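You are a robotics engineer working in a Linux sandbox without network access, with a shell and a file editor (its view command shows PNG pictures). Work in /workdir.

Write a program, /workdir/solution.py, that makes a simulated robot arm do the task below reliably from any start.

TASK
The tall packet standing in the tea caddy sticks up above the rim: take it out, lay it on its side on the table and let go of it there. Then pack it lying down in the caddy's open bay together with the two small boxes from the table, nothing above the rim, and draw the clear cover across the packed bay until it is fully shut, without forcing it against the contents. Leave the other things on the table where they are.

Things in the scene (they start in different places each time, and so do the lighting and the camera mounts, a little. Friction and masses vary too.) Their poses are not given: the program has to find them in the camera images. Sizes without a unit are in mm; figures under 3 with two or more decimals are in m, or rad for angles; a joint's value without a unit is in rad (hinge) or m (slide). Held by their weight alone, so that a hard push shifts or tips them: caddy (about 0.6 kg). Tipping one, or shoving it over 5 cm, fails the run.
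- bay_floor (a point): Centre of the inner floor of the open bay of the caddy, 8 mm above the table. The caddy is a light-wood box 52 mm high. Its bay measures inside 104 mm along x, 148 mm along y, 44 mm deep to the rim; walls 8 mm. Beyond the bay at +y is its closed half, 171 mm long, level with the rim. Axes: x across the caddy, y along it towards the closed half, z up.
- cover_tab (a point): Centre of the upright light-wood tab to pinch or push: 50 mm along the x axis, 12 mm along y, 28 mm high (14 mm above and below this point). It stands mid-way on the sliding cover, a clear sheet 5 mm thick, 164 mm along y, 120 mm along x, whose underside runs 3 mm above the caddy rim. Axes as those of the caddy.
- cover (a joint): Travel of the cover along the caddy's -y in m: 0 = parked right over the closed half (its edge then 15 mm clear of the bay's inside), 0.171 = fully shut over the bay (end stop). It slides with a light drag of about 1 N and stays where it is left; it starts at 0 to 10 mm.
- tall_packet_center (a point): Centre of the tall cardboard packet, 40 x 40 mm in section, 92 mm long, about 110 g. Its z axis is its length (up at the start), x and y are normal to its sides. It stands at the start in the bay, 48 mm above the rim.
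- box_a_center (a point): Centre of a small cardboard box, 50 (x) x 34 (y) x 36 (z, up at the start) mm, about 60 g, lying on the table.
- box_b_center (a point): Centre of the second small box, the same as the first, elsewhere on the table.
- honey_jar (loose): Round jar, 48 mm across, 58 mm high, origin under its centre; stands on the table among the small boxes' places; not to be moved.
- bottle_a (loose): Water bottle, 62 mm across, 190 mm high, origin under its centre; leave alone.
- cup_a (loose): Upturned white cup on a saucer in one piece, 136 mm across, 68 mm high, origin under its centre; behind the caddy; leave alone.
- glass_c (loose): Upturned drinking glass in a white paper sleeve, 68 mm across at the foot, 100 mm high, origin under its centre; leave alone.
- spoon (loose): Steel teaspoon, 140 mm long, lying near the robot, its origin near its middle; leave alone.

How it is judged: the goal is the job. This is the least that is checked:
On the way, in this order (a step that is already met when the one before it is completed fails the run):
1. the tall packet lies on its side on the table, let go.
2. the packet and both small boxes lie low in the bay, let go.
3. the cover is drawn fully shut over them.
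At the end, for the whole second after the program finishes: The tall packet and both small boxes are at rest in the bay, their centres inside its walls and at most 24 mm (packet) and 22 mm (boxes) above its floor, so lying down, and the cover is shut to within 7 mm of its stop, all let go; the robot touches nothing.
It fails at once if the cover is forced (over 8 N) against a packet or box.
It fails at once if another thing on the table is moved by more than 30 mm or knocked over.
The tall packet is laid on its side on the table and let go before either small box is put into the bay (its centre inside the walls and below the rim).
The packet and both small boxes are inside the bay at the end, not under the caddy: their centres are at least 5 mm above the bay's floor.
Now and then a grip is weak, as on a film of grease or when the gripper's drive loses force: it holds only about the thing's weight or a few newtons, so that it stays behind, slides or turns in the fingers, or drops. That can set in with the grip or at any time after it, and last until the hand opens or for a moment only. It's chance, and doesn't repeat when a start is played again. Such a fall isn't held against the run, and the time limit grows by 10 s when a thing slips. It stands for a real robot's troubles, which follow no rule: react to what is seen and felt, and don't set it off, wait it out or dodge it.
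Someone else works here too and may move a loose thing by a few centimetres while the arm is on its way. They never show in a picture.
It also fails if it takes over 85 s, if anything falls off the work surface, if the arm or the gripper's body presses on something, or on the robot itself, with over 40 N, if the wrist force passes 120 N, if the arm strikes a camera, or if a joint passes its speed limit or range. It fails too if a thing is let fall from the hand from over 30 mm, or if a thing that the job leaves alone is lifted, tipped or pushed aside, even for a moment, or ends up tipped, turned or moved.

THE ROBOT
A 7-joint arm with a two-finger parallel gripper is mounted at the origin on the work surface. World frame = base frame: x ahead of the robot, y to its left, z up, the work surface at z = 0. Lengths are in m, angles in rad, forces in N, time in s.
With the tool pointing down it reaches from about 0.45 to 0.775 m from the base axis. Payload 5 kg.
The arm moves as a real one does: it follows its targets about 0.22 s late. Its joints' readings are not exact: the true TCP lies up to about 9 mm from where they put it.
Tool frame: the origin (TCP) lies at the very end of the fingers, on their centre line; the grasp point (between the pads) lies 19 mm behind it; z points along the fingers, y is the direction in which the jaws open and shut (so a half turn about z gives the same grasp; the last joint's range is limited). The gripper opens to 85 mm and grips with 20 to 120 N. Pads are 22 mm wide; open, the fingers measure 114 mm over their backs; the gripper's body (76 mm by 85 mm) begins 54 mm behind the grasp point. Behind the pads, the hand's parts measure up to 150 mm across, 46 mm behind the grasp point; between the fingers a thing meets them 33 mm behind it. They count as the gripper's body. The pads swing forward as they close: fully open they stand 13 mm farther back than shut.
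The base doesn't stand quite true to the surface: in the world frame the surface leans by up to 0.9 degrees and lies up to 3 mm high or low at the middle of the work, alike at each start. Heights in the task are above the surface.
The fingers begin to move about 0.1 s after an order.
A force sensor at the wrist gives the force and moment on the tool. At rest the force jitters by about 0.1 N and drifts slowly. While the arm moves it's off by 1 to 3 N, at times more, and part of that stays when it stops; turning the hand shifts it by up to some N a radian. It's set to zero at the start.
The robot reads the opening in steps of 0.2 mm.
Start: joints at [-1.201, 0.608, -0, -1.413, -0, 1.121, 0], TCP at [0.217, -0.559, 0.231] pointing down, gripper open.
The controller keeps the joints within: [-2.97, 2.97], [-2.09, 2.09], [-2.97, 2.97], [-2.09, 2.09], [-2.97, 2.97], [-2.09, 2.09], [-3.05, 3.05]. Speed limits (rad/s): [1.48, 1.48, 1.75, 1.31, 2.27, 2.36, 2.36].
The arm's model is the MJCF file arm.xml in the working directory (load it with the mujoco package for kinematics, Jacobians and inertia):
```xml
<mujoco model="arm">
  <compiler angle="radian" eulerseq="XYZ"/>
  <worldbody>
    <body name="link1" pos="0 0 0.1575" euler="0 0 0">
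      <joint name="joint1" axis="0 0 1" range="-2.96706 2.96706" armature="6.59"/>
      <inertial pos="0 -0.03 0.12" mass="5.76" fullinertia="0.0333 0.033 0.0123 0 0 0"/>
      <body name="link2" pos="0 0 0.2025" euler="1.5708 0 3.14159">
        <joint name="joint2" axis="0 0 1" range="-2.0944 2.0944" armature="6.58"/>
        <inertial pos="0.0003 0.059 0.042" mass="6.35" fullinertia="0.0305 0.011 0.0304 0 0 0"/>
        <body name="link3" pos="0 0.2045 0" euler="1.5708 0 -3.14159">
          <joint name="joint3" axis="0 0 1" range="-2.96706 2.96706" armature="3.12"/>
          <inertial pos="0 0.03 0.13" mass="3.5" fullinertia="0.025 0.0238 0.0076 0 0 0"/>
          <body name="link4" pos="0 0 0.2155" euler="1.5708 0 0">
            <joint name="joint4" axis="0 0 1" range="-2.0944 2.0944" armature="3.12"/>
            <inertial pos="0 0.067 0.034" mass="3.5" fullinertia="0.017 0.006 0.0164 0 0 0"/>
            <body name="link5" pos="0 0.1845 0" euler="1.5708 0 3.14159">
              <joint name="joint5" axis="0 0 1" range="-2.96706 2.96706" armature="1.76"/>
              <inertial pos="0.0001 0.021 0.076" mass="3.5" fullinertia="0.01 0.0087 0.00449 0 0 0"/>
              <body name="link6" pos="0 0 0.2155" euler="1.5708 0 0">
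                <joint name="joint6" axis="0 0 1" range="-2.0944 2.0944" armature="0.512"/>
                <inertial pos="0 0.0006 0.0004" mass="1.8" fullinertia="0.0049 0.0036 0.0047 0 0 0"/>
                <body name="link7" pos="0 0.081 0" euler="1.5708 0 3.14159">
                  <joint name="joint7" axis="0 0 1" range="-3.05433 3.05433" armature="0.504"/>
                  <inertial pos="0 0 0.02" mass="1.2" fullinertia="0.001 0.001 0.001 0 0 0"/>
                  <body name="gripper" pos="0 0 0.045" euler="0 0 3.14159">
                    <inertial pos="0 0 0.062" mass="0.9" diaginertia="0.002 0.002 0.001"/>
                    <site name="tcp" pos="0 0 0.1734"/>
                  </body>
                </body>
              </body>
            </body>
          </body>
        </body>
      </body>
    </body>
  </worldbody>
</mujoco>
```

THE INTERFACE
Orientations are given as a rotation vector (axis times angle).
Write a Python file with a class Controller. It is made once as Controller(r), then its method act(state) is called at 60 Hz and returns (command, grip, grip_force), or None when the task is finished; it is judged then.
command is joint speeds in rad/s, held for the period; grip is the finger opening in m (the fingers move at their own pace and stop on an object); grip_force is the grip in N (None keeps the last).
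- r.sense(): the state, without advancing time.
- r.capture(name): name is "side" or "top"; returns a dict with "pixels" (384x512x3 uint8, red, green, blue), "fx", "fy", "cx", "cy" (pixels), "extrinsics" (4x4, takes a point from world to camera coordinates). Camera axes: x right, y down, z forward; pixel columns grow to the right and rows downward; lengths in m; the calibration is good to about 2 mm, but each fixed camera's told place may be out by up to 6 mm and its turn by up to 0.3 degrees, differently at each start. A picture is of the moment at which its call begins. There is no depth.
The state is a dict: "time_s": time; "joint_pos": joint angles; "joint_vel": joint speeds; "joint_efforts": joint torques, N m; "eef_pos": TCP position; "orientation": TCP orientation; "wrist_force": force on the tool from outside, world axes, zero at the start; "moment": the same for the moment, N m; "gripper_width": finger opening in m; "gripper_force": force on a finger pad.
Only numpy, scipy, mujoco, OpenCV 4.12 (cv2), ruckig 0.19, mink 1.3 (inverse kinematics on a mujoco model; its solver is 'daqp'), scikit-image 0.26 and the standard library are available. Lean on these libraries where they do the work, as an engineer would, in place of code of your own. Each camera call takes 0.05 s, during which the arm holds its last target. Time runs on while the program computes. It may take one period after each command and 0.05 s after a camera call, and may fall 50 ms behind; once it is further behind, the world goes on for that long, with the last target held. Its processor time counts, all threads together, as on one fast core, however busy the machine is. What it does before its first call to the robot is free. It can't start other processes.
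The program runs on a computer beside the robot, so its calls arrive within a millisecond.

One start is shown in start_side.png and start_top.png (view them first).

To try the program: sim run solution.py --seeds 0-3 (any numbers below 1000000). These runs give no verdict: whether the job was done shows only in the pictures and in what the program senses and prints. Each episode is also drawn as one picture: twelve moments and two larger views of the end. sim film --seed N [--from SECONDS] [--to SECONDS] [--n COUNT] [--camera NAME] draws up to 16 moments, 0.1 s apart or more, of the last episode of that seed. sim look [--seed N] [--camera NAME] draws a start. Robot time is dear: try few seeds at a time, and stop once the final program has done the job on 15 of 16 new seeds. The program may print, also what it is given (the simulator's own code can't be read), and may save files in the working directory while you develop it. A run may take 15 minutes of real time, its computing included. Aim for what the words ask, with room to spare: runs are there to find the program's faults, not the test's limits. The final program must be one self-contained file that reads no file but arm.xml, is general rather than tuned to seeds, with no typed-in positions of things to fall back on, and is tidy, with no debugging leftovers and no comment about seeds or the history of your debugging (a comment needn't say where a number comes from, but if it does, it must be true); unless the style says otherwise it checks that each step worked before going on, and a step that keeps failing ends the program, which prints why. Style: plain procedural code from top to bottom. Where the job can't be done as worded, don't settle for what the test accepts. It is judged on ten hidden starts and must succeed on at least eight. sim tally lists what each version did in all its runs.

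View /workdir/start_side.png

View /workdir/start_top.png

```bash
cd /workdir; ls -la; sim --help; sim run --help; sim look --help; sim film --help; nproc; python -V
```

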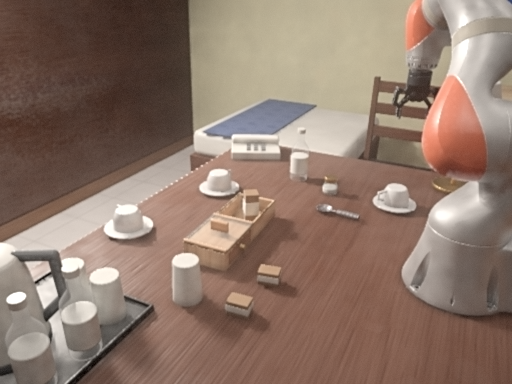

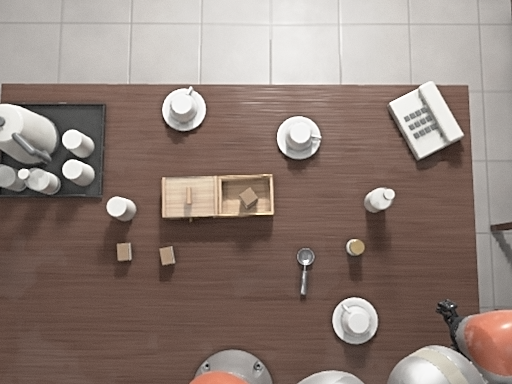

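```text
total 528
drwxr-xr-x  3 agent agent   4096 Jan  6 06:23 .
drwxr-xr-x 23 root  root    4096 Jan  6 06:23 ..
-rw-r--r--  1 agent agent   2247 Jan  1  1970 arm.xml
drwxr-xr-x  2 agent agent   4096 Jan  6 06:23 pics
-rw-r--r--  1 agent agent 256988 Jan  1  1970 start_side.png
-rw-r--r--  1 agent agent 264371 Jan  1  1970 start_top.png
usage: sim [-h] {run,look,film,tally} ...

positional arguments:
  {run,look,film,tally}

options:
  -h, --help            show this help message and exit
usage: sim run [-h] [--seeds SEEDS] [--film] program

positional arguments:
  program

options:
  -h, --help     show this help message and exit
  --seeds SEEDS
  --film
usage: sim look [-h] [--seed SEED] [--camera CAMERA]

options:
  -h, --help       show this help message and exit
  --seed SEED
  --camera CAMERA
usage: sim film [-h] [--seed SEED] [--from START] [--to STOP] [--n N]
                [--camera CAMERA]

options:
  -h, --help       show this help message and exit
  --seed SEED
  --from START
  --to STOP
  --n N
  --camera CAMERA
4
Python 3.13.15
```

```bash
cd /workdir; ls -la pics; for s in 0 1 2 3; do sim look --seed $s; done; sim look --seed 0 --camera top; sim tally; ls -la pics
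```

```text
total 8
drwxr-xr-x 2 agent agent 4096 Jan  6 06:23 .
drwxr-xr-x 3 agent agent 4096 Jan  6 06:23 ..
picture: /workdir/pics/look_1.png
picture: /workdir/pics/look_2.png
picture: /workdir/pics/look_3.png
picture: /workdir/pics/look_4.png
picture: /workdir/pics/look_5.png
no runs yet
total 1276
drwxr-xr-x 2 agent agent   4096 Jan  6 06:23 .
drwxr-xr-x 3 agent agent   4096 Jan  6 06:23 ..
-rw-r--r-- 1 agent agent 251647 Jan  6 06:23 look_1.png
-rw-r--r-- 1 agent agent 260655 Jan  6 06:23 look_2.png
-rw-r--r-- 1 agent agent 250570 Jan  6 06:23 look_3.png
-rw-r--r-- 1 agent agent 254774 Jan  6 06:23 look_4.png
-rw-r--r-- 1 agent agent 266509 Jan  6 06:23 look_5.png
```

```bash
cd /workdir; mkdir -p data; cat > cap.py <<'E'
import numpy as np, pickle, os, time
class Controller:
    def __init__(s, r):
        d={'state':r.sense()}
        d['top']=r.capture('top'); d['side']=r.capture('side'); d['top2']=r.capture('top')
        n=len(os.listdir('/workdir/data'))
        pickle.dump(d,open('/workdir/data/s%d_%d.pkl'%(n,time.time_ns()%100000),'wb'))
        print(n, d['state'])
        for k in ('top','side'): print({a:b for a,b in d[k].items() if a!='pixels'})
    def act(s,st): return None
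E
time sim run cap.py --seeds 0-1; ls data; sim tally
```

```text
seed 0: ran (1.45 s)
  peaks (forces smoothed over 0.04 s; joint_speed as a share of its limit): {'wrist_N': 0.03, 'joint_speed': 0.0}
  printed:
    0 {'time_s': 0.0, 'joint_pos': array([-1.20101146e+00,  6.07793654e-01,  2.22346650e-05, -1.41319525e+00,
           -5.82133270e-08,  1.12056940e+00,  2.19143627e-05]), 'joint_vel': array([-3.12121747e-03, -1.23106984e-03, -2.40693373e-03, -8.31182149e-05,
            1.38095718e-03,  4.31987281e-03,  4.42369100e-04]), 'joint_efforts': array([-5.05542465e-01, -5.83456097e+01, -7.08110240e-01,  2.37347452e+01,
           -6.44376267e-01,  3.44184021e-02,  4.61395813e-03]), 'eef_pos': array([ 0.21686056, -0.55943836,  0.23132661]), 'orientation': array([ 2.59196023e+00, -1.77518736e+00,  5.57363624e-05]), 'wrist_force': array([0., 0., 0.]), 'moment': array([-0.00202214, -0.001308  , -0.00304162]), 'gripper_force': 0.0, 'gripper_width': 0.08531000000000001}
    {'fx': 502.6419309527593, 'fy': 502.6419309527593, 'cx': 255.87426785944734, 'cy': 200.95071868752703, 'extrinsics': array([[-7.31416823e-03, -9.99970166e-01, -2.48385540e-03,
            -6.38021671e-02],
           [-9.87838350e-01,  7.61118069e-03, -1.55297983e-01,
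             5.81576668e-01],
           [ 1.55312255e-01,  1.31777205e-03, -9.87864549e-01,
             1.46487951e+00],
           [ 0.00000000e+00,  0.00000000e+00,  0.00000000e+00,
             1.00000000e+00]])}
    {'fx': 448.5825005440665, 'fy': 448.5825005440665, 'cx': 253.25295163960513, 'cy': 199.9256371868103, 'extrinsics': array([[-0.90041677, -0.43494936,  0.00828864,  0.49113852],
           [-0.18946834,  0.37493717, -0.90748216,  0.19452854],
           [ 0.39160106, -0.81868258, -0.42000885,  1.07770272],
           [ 0.        ,  0.        ,  0.        ,  1.        ]])}
seed 1: ran (1.45 s)
  peaks (forces smoothed over 0.04 s; joint_speed as a share of its limit): {'wrist_N': 0.03, 'joint_speed': 0.0}
  printed:
    1 {'time_s': 0.0, 'joint_pos': array([-1.20099738e+00,  6.07806563e-01,  2.59068288e-06, -1.41320928e+00,
            3.92086877e-06,  1.12060666e+00, -5.92736657e-06]), 'joint_vel': array([-0.00268618, -0.00012624,  0.00326893,  0.00249052,  0.00175439,
            0.00206171,  0.00129468]), 'joint_efforts': array([-5.04865009e-01, -5.83405688e+01, -7.05686887e-01,  2.37407458e+01,
           -6.39885879e-01,  3.63544684e-02,  4.53503088e-03]), 'eef_pos': array([ 0.21685204, -0.5594208 ,  0.23131382]), 'orientation': array([-2.59197168e+00,  1.77514937e+00,  3.42273139e-05]), 'wrist_force': array([0., 0., 0.]), 'moment': array([ 0.0030015 , -0.0068673 ,  0.00203176]), 'gripper_force': 0.0, 'gripper_width': 0.08531000000000001}
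    {'fx': 502.6419309527593, 'fy': 502.6419309527593, 'cx': 255.87426785944734, 'cy': 200.95071868752703, 'extrinsics': array([[-0.01990696, -0.99976638, -0.00842032, -0.0399745 ],
           [-0.9866164 ,  0.02100701, -0.16169967,  0.57766844],
           [ 0.16183878,  0.00508867, -0.98680409,  1.48473947],
           [ 0.        ,  0.        ,  0.        ,  1.        ]])}
    {'fx': 448.5825005440665, 'fy': 448.5825005440665, 'cx': 253.25295163960513, 'cy': 199.9256371868103, 'extrinsics': array([[-0.90898519, -0.41583384, -0.02877731,  0.50110051],
           [-0.15383292,  0.39883091, -0.9040295 ,  0.17318969],
           [ 0.38740334, -0.81732253, -0.42650032,  1.09866025],
           [ 0.        ,  0.        ,  0.        ,  1.        ]])}
2 run
s0_41091.pkl
s1_61861.pkl
version 1, cap.py: 2 runs, on seeds 0-1; peak wrist force 0 N, highest fall 0 mm, largest shift of a thing to be left alone 0 mm
The program as it stands hasn't run.

real	0m1.936s
user	0m0.026s
sys	0m0.000s
```

```bash
cd /workdir; sim run cap.py --seeds 2-23 >/dev/null; ls data pics; cat > mont.py <<'E'
import pickle,glob,cv2,numpy as np
def load(n): return pickle.load(open(glob.glob('data/s%d_*'%n)[0],'rb'))
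if __name__=='__main__':
  for k,(cam,sl) in enumerate([('top',np.s_[100:330,60:440]),('side',np.s_[130:360,90:470])]):
    ims=[load(n)[cam]['pixels'][sl] for n in range(24)]
    cv2.imwrite('m_%s.png'%cam,np.vstack([np.hstack(ims[i*4:i*4+4]) for i in range(6)])[:,:,::-1])
E
python mont.py
```

View /workdir/m_top.png

View /workdir/m_side.png

```text
data:
s0_41091.pkl
s10_3841.pkl
s11_7865.pkl
s12_58541.pkl
s13_38207.pkl
s14_16297.pkl
s15_83940.pkl
s16_48545.pkl
s17_63008.pkl
s18_6226.pkl
s19_10168.pkl
s1_61861.pkl
s20_68556.pkl
s21_9382.pkl
s22_37980.pkl
s23_12219.pkl
s2_93256.pkl
s3_87905.pkl
s4_49190.pkl
s5_49894.pkl
s6_22686.pkl
s7_20452.pkl
s8_60247.pkl
s9_1989.pkl

pics:
look_1.png
look_2.png
look_3.png
look_4.png
look_5.png
```

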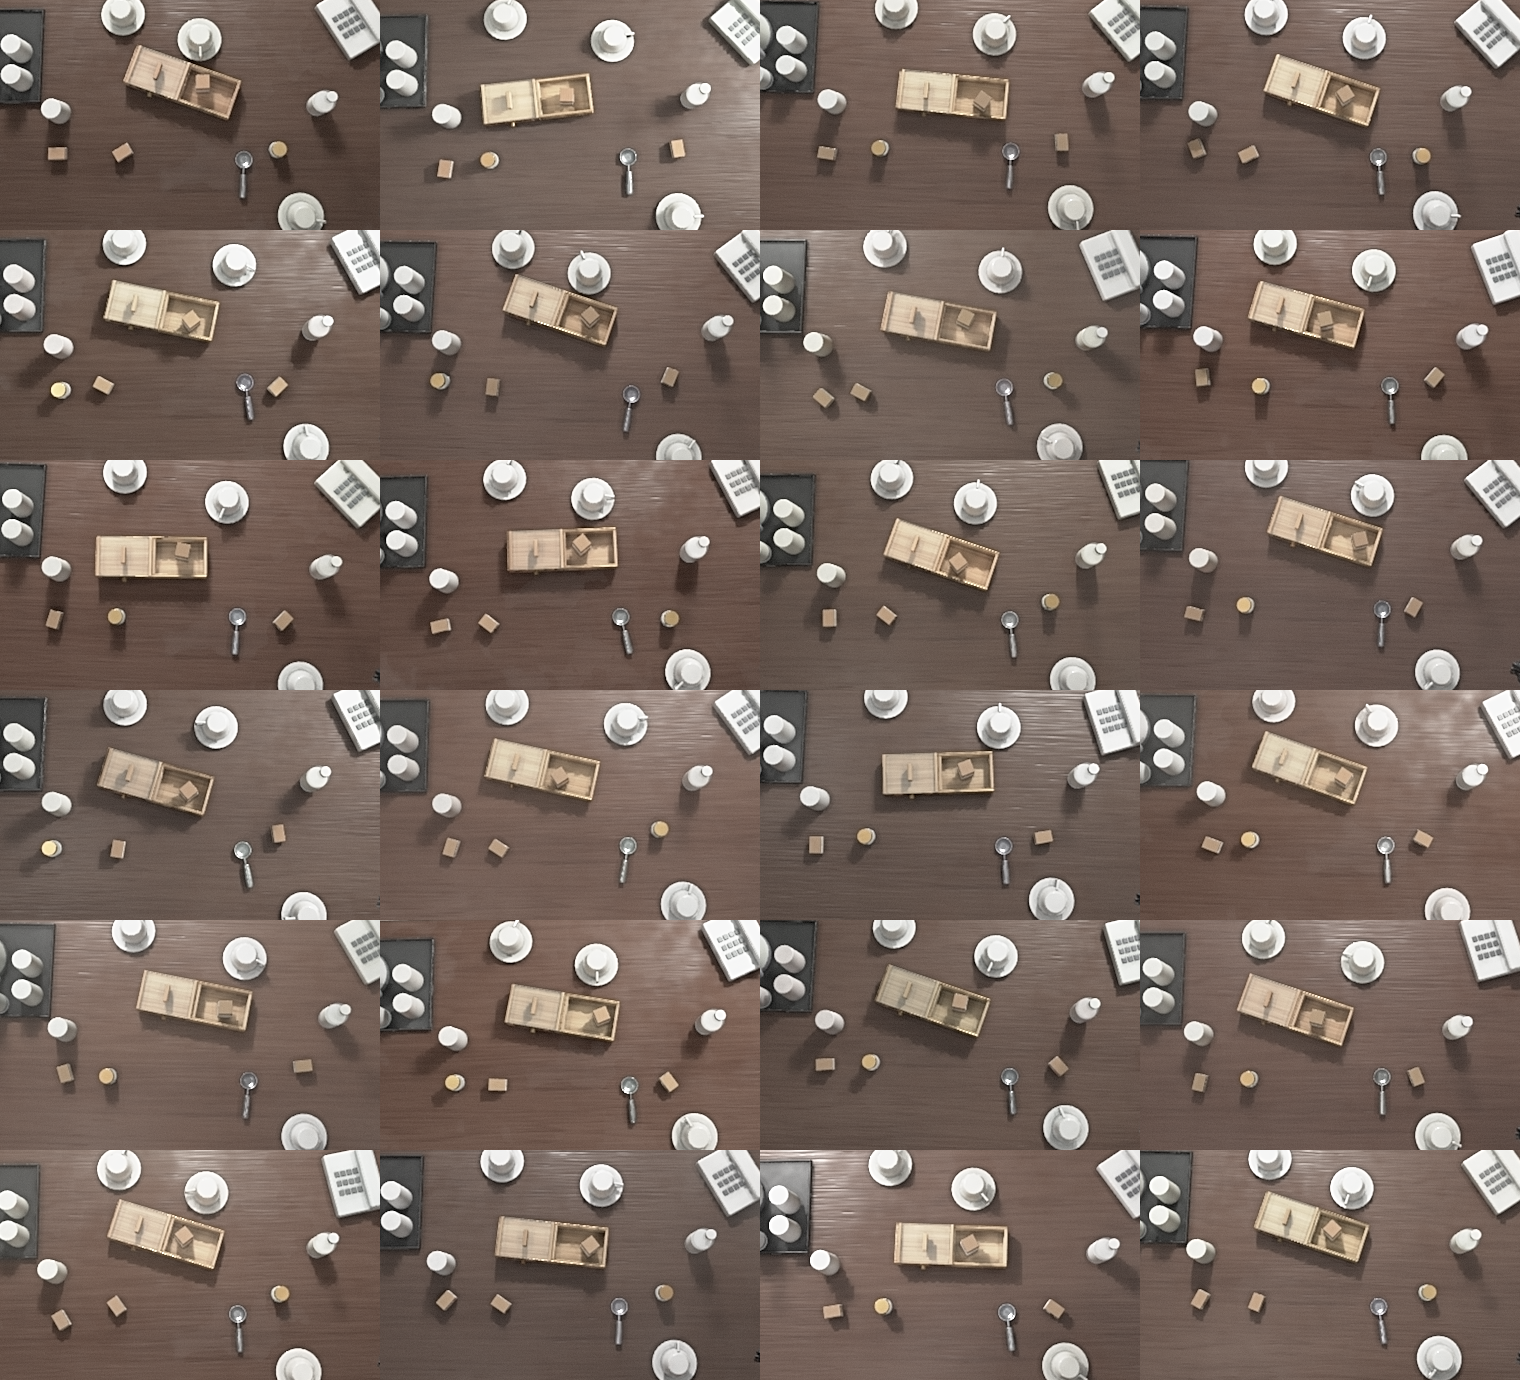

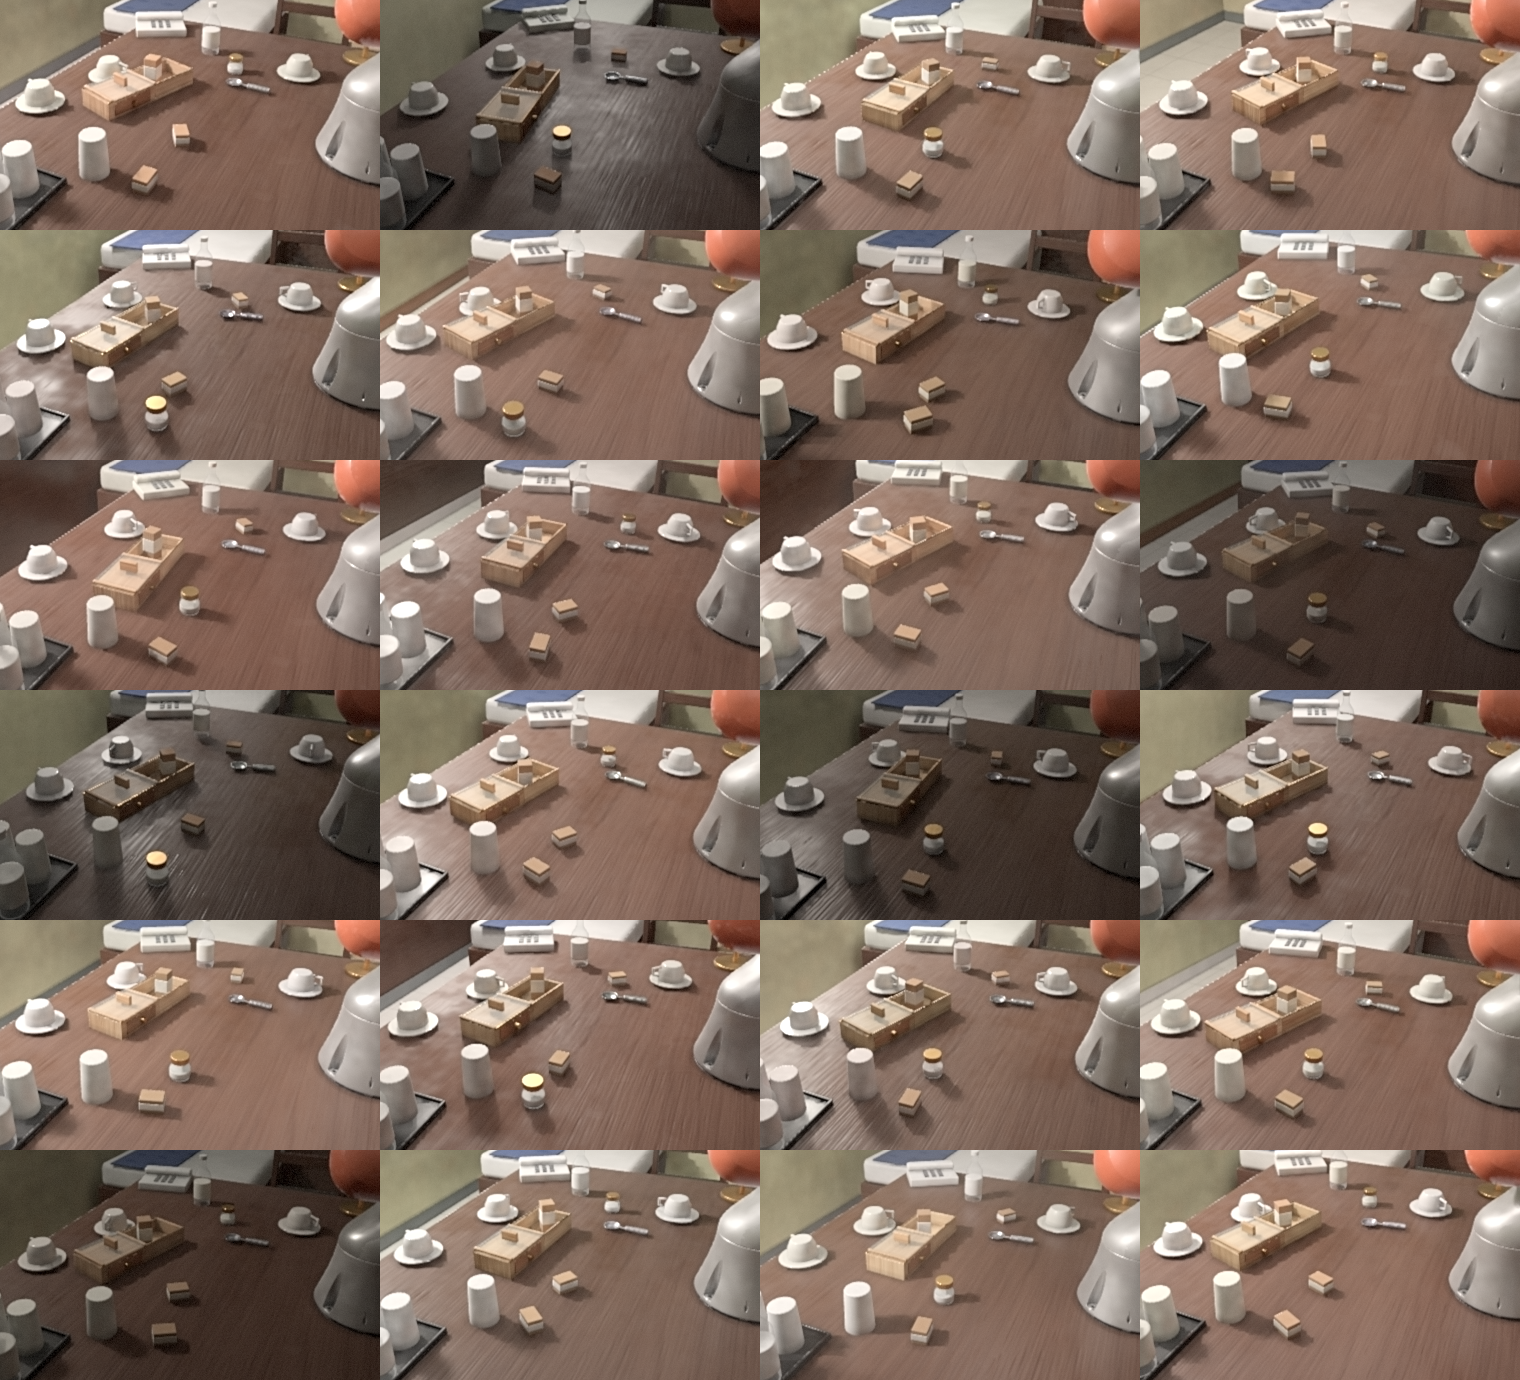

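```bash
cd /workdir; cat > z.py <<'E'
from mont import *
def ortho(c,z,x0,x1,y0,y1,res):
    X,Y=np.meshgrid(np.arange(x1,x0,-res),np.arange(y1,y0,-res),indexing='ij')
    P=np.stack([X,Y,X*0+z,X*0+1],-1)@c['extrinsics'].T
    u=P[...,0]/P[...,2]*c['fx']+c['cx'];v=P[...,1]/P[...,2]*c['fy']+c['cy']
    return cv2.remap(c['pixels'],u.astype('f4'),v.astype('f4'),cv2.INTER_CUBIC)
if __name__=='__main__':
  ims=[ortho(load(n)['top'],.052,.35,.8,-.45,.4,.001) for n in (0,2,5,18,12,9)]
  cv2.imwrite('a.png',np.vstack([np.hstack(ims[i:i+2]) for i in (0,2,4)])[:,:,::-1])
  ims=[cv2.resize(load(n)['side']['pixels'][170:330,150:350],None,fx=4,fy=4,interpolation=cv2.INTER_CUBIC) for n in (0,2,13,12)]
  cv2.imwrite('b.png',np.vstack([np.hstack(ims[i:i+2]) for i in (0,2)])[:,:,::-1])
  for n in range(5):
    d=load(n)
    for k in('top','side'):
        E=d[k]['extrinsics'];print(k,-E[:3,:3].T@E[:3,3])
    print((d['top']['pixels']*1.-d['top2']['pixels']).std())
E
python z.py
```

View /workdir/a.png

View /workdir/b.png

```text
top [ 0.34652334 -0.07015713  1.53726175]
side [0.05705683 1.02298085 0.62510499]
2.925515235189421
top [ 0.32885297 -0.0596556   1.55821918]
side [0.05651056 1.03726093 0.63956787]
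2.617431445266945
top [ 0.35326268 -0.0595199   1.56463055]
side [0.03659814 1.04683298 0.62572116]
2.774146294824584
top [ 0.34024026 -0.04271849  1.56367512]
side [0.05261388 1.04111865 0.66130786]
2.7819807780079944
top [ 0.33887572 -0.04778249  1.54939913]
side [0.03949366 1.03393177 0.64486876]
2.736340423562851
```

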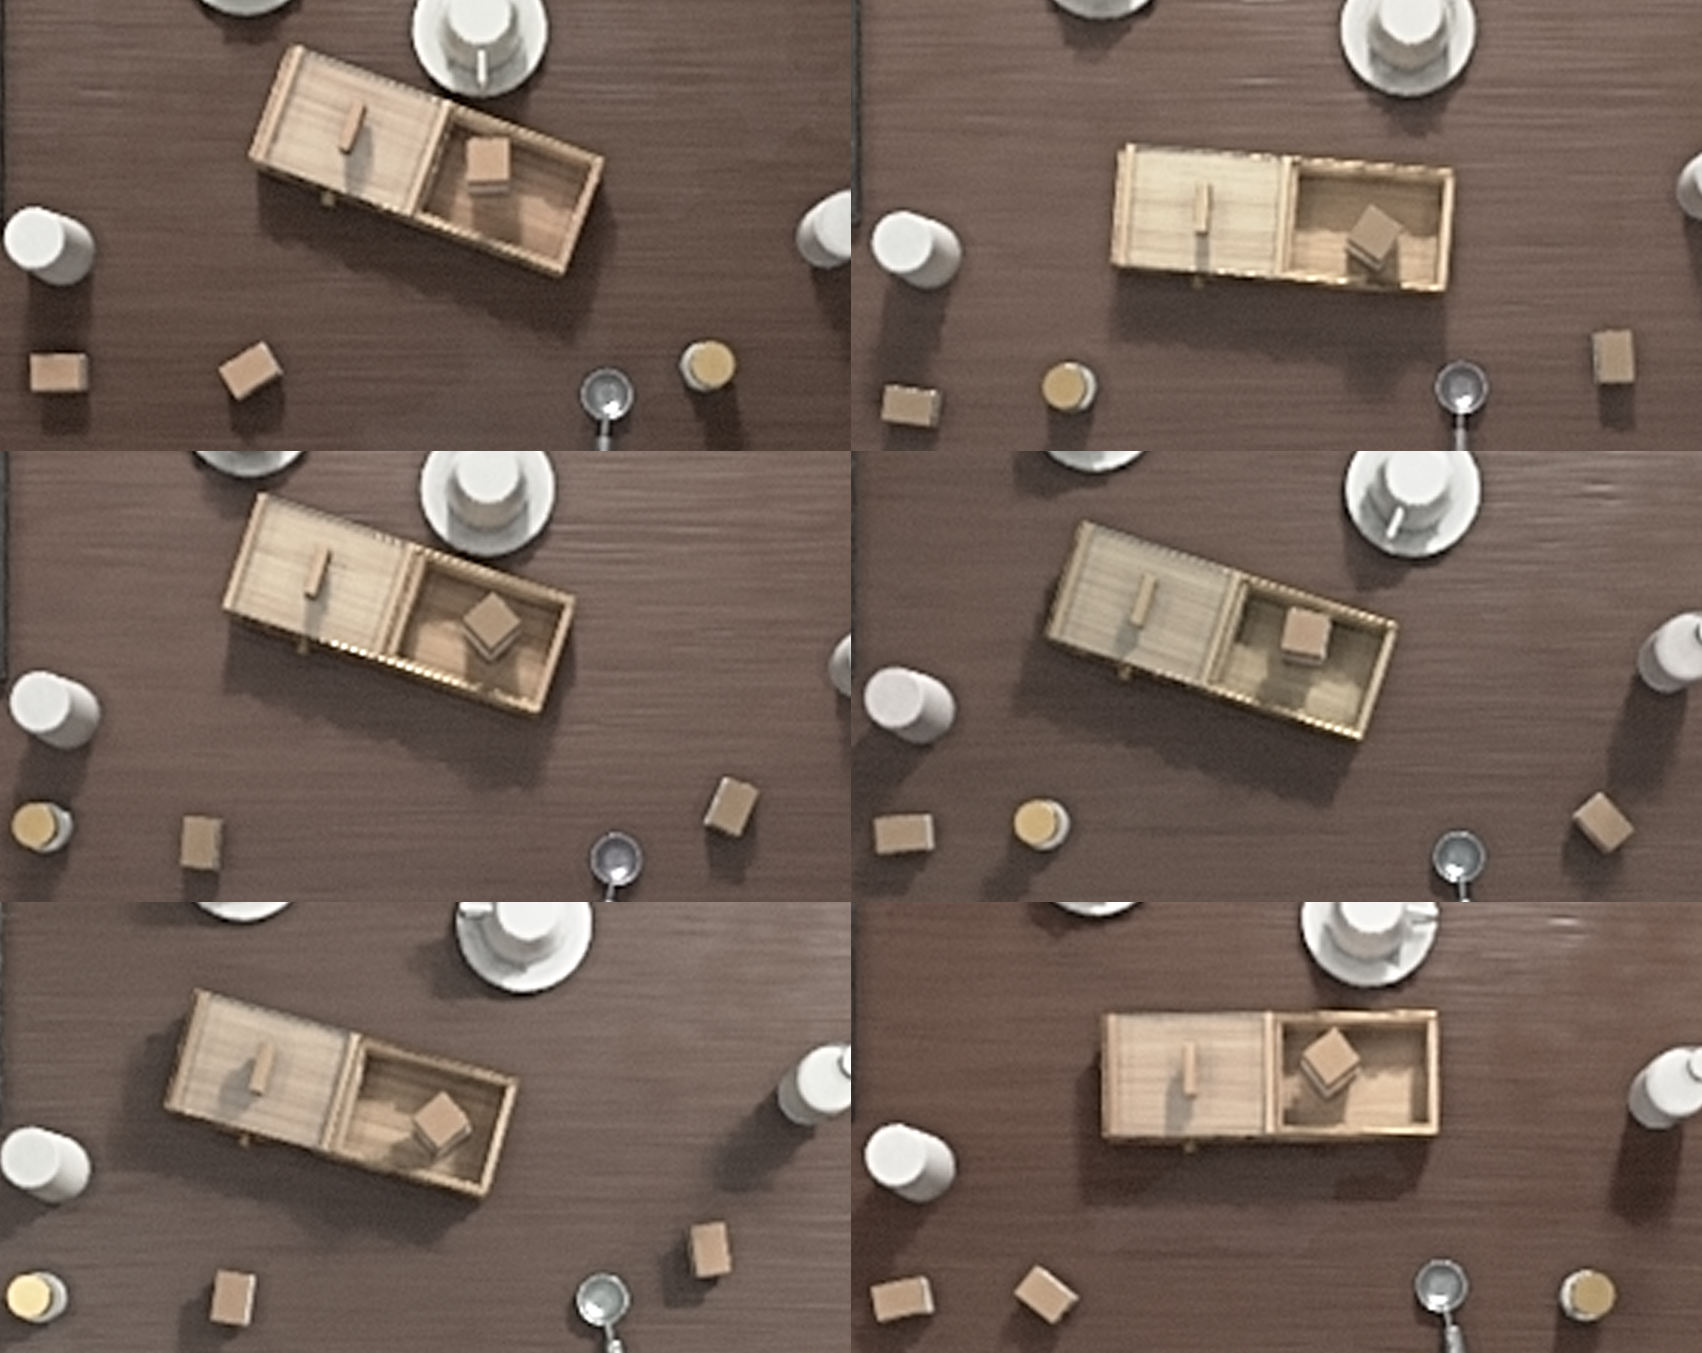

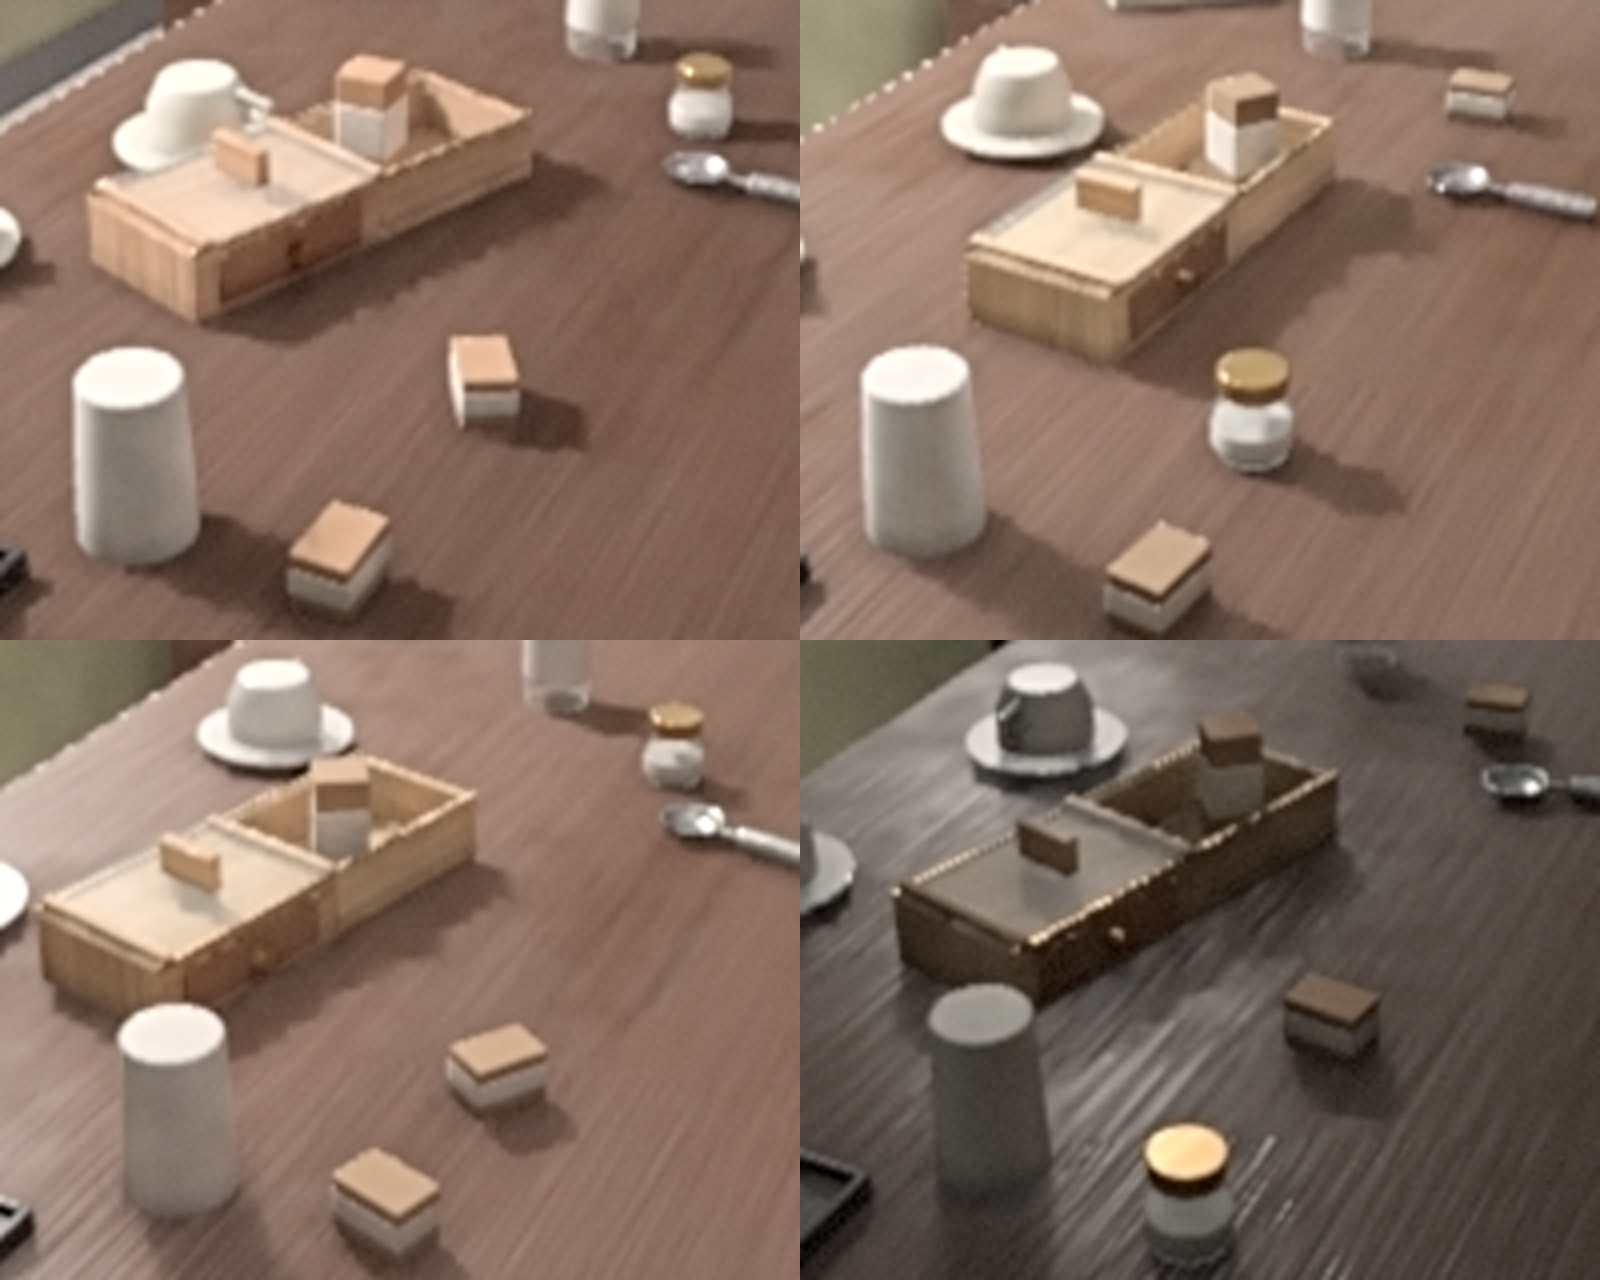

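```bash
cd /workdir; cat > exp1.py <<'E'
import numpy as np, pickle, mujoco, mink, time
from scipy.spatial.transform import Rotation as Rot
M=mujoco.MjModel.from_xml_path('arm.xml'); C=mink.Configuration(M)
T=mink.FrameTask('tcp','site',1.,.3); P=mink.PostureTask(M,cost=np.array([0,0,.01,0,0,0,0])); P.set_target(np.zeros(7))
def ik(p,R,q):
    C.update(q); T.set_target(mink.SE3.from_rotation_and_translation(mink.SO3.from_matrix(R),np.array(p,float)))
    for i in range(60):
        v=mink.solve_ik(C,[T,P],1.,'daqp',damping=1e-3 if i>20 else .05); C.integrate_inplace(v,1.)
    return C.q.copy()
def ori(yaw,tilt=0): return (Rot.from_euler('z',yaw)*Rot.from_euler('y',np.pi+tilt)).as_matrix()
class Controller:
    def __init__(s,r):
        s.r=r; s.log=[]; s.pics=[]; s.g=.085; s.gen=s.run(); s.q=r.sense()['joint_pos'].copy()
    def act(s,st):
        s.st=st
        v=next(s.gen,None)
        if v is None:
            pickle.dump((s.log,s.pics),open('exp1.pkl','wb')); return None
        s.q=s.q+v/60; s.log.append((st,s.q.copy(),s.g))
        return v,s.g,40
    def go(s,q,T):
        q0=s.q.copy(); n=int(T*60)
        for i in range(1,n+1):
            t=i/n; yield (q0+(q-q0)*(10*t**3-15*t**4+6*t**5)-s.q)*60
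    def wait(s,T):
        for i in range(int(T*60)): yield np.zeros(7)
    def snap(s): s.pics.append((s.st,s.r.capture('top'),s.r.capture('side')))
    def run(s):
        s.snap()
        t=time.process_time(); q=ik([.46,0,.2],ori(0),np.array([0,.5,0,-1.6,0,1.1,0.]));print(q,time.process_time()-t)
        yield from s.go(q,2.2); yield from s.wait(.6); s.snap()
        s.g=0; yield from s.wait(1.2); s.snap()
        q=ik([.46,0,.03],ori(0),s.q); yield from s.go(q,1.2); yield from s.wait(.6); s.snap()
        f0=s.st['wrist_force'].copy(); q2=ik([.46,0,-.02],ori(0),s.q); v=(q2-q)/2.5
        for i in range(150):
            if s.st['wrist_force'][2]-f0[2]>4: break
            yield v
        print('touch',s.st['eef_pos'],s.st['time_s'])
        yield from s.go(s.st['joint_pos'].copy(),.1); yield from s.wait(.7)
        yield from s.go(ik([.46,0,.15],ori(0),s.q),.8)
        s.g=.085
        for yaw,tilt in((np.pi/2,.8),(np.pi/2,-.8)):
            q=ik([.58,-.08,.16],ori(yaw,tilt),s.q);print(q)
            yield from s.go(q,2.2); yield from s.wait(.6); s.snap()
        s.g=0; yield from s.wait(1.); s.snap()
E
sim run exp1.py --seeds 2
cat > p1.py <<'E'
import pickle,numpy as np,cv2
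log,pics=pickle.load(open('exp1.pkl','rb'))
ims=[]
for st,t,s in pics[1:]:
    ims.append(np.hstack([cv2.resize(t['pixels'][100:330,130:380],None,fx=1.7,fy=1.7,interpolation=cv2.INTER_CUBIC),cv2.resize(s['pixels'][80:310,170:420],None,fx=1.7,fy=1.7,interpolation=cv2.INTER_CUBIC)]))
cv2.imwrite('a.png',np.vstack([np.hstack(ims[i:i+2]) for i in (0,2,4)])[:,:,::-1])
np.set_printoptions(precision=4,suppress=True,linewidth=200)
for i,(st,q,g) in enumerate(log):
    if i%8==0 and i<520 or 400<i<460: print(i,round(st['time_s'],3),q[[0,1]],st['joint_pos'][[0,1]],st['eef_pos'],st['wrist_force'].round(1),round(st['gripper_width'],4),round(st['gripper_force'],1))
E
python p1.py; python -c "import matplotlib"
```

View /workdir/a.png

```text
seed 2: stopped at 7.96 s: the force at the wrist passed 120 N (7.96 s)
  peaks (forces smoothed over 0.04 s; joint_speed as a share of its limit): {'wrist_N': 121.3, 'joint_speed': 0.99}; upsets: ['box_a was moved 19 mm at 5.4 s']
  printed:
    [-0.17329004  0.37213234  0.21133394 -1.8897501  -0.09941613  0.88971176
     -3.05433   ] 0.015661484000000003
    touch [4.60686670e-01 1.17243248e-04 1.60937040e-03] 7.8333
seed 2 drawn, picture: /workdir/pics/film_25_2.png
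1 run
Traceback (most recent call last):
  File "/workdir/p1.py", line 2, in <module>
    log,pics=pickle.load(open('exp1.pkl','rb'))
                         ~~~~^^^^^^^^^^^^^^^^^
FileNotFoundError: [Errno 2] No such file or directory: 'exp1.pkl'
Traceback (most recent call last):
  File "<string>", line 1, in <module>
    import matplotlib
ModuleNotFoundError: No module named 'matplotlib'
```

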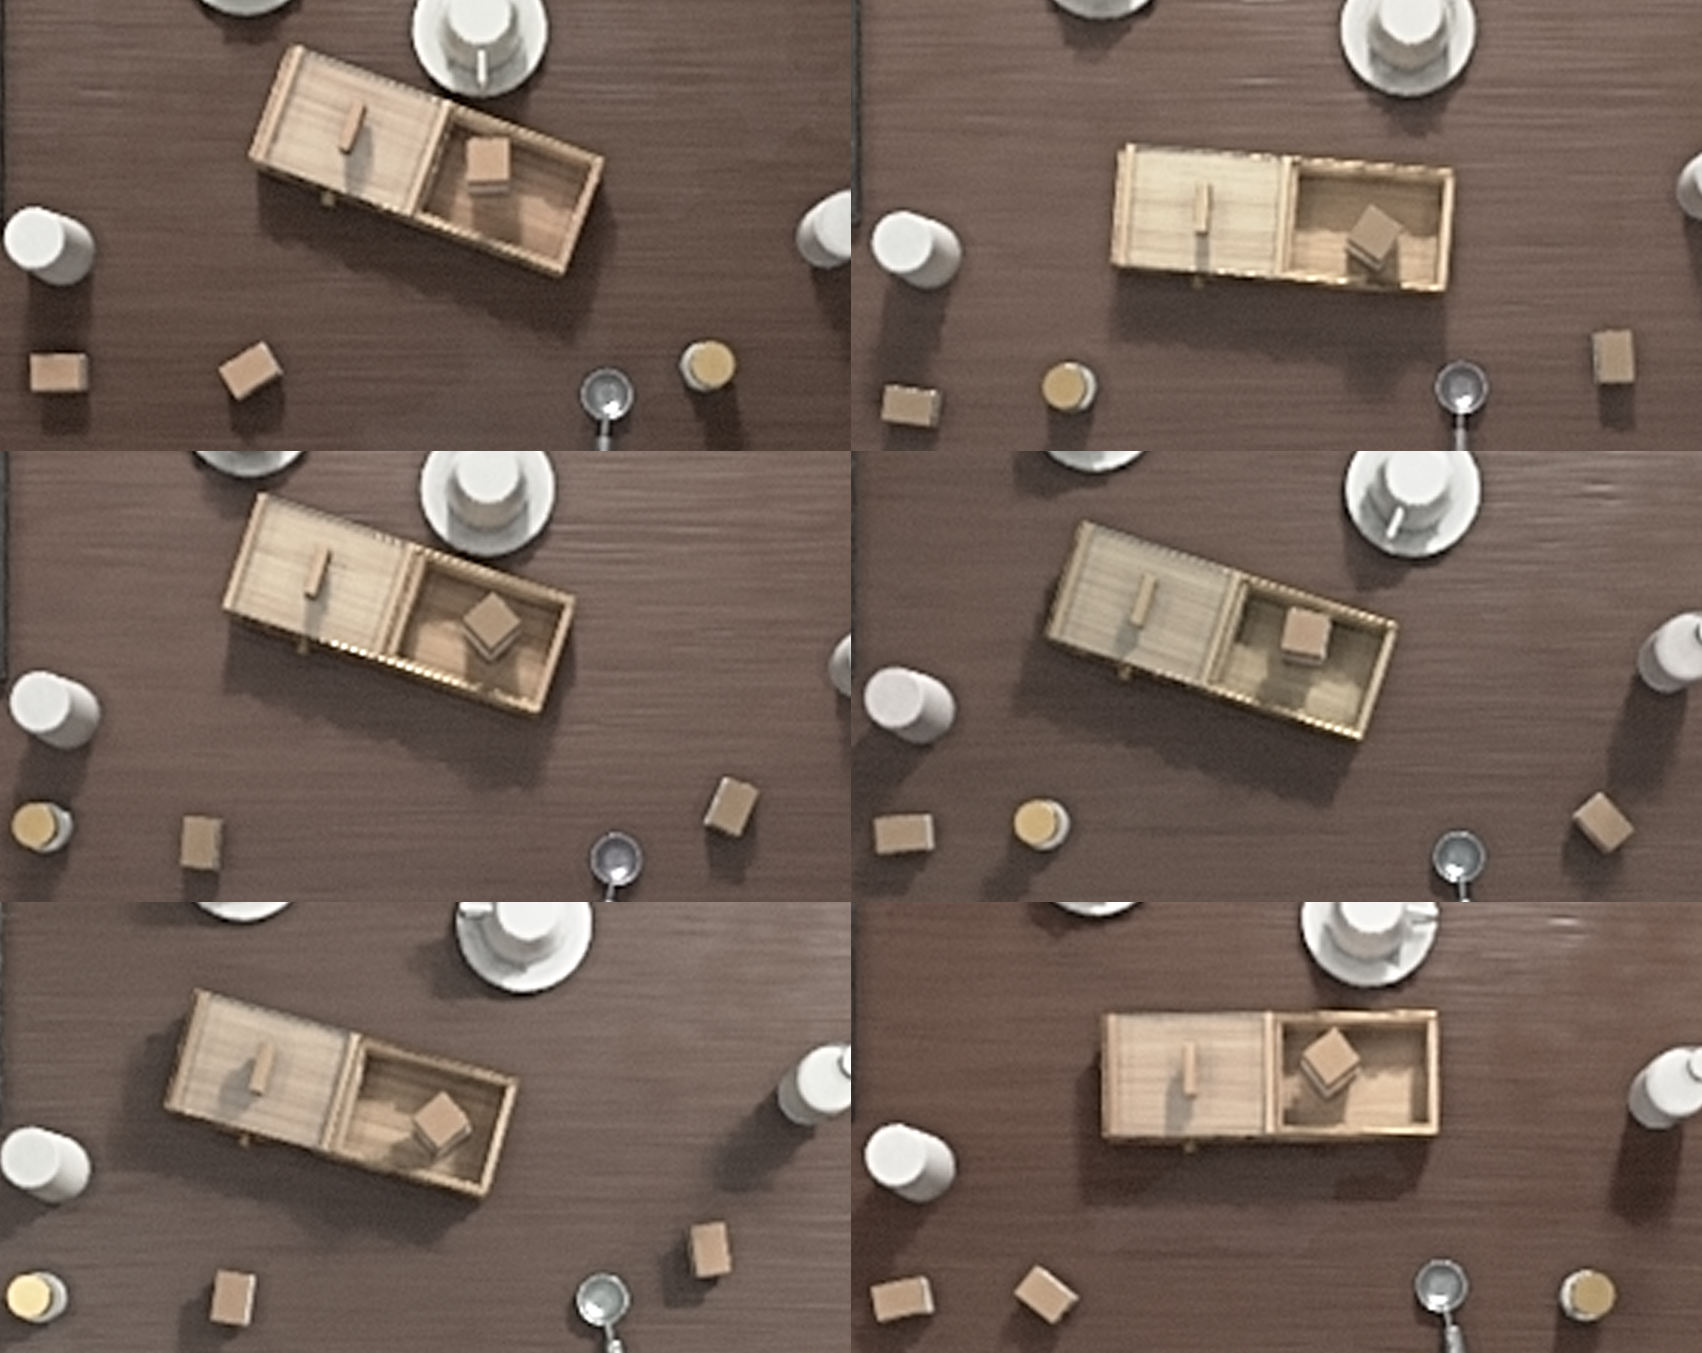

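```bash
cd /workdir; python - <<'E'
s=open('exp1.py').read()
s=s.replace("ori(0)","ori(np.pi)").replace("[.46,0,.03]","[.46,0,.008]").replace("v=(q2-q)/2.5","v=(q2-q)/5.6").replace("f0[2]>4","f0[2]>2")
s=s.replace("yield from s.go(s.st['joint_pos'].copy(),.1); yield from s.wait(.7)","yield from s.go(s.st['joint_pos']-v*.1,.04); yield from s.wait(.7); pickle.dump((s.log,s.pics),open('exp1.pkl','wb'))")
open('exp1.py','w').write(s)
E
sim run exp1.py --seeds 2; sed -i 's/400<i<460/440<i<500/' p1.py; python p1.py
```

View /workdir/a.png

```text
seed 2: stopped at 13.17 s: the force at the wrist passed 120 N (13.17 s)
  peaks (forces smoothed over 0.04 s; joint_speed as a share of its limit): {'wrist_N': 121.28, 'joint_speed': 0.77}; upsets: ['box_a was moved 19 mm at 5.4 s']
  printed:
    [-7.21184935e-07  3.65390773e-01 -4.70524378e-07 -1.88976876e+00
     -5.15089104e-06  8.86430465e-01  5.16269973e-06] 0.015875468000000004
    touch [4.60163951e-01 5.36533034e-07 1.90361242e-03] 7.6333
    [ 0.37479099  0.83308966 -0.21936463 -1.51641334 -0.6985991   1.11588197
      2.19863362]
    [-0.52132466  0.92355498  0.0861496  -1.30897401  0.64627345  1.37274962
      0.83022755]
seed 2 drawn, picture: /workdir/pics/film_26_2.png
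1 run
Traceback (most recent call last):
  File "/workdir/p1.py", line 6, in <module>
    cv2.imwrite('a.png',np.vstack([np.hstack(ims[i:i+2]) for i in (0,2,4)])[:,:,::-1])
                                   ~~~~~~~~~^^^^^^^^^^^^
ValueError: need at least one array to concatenate
```

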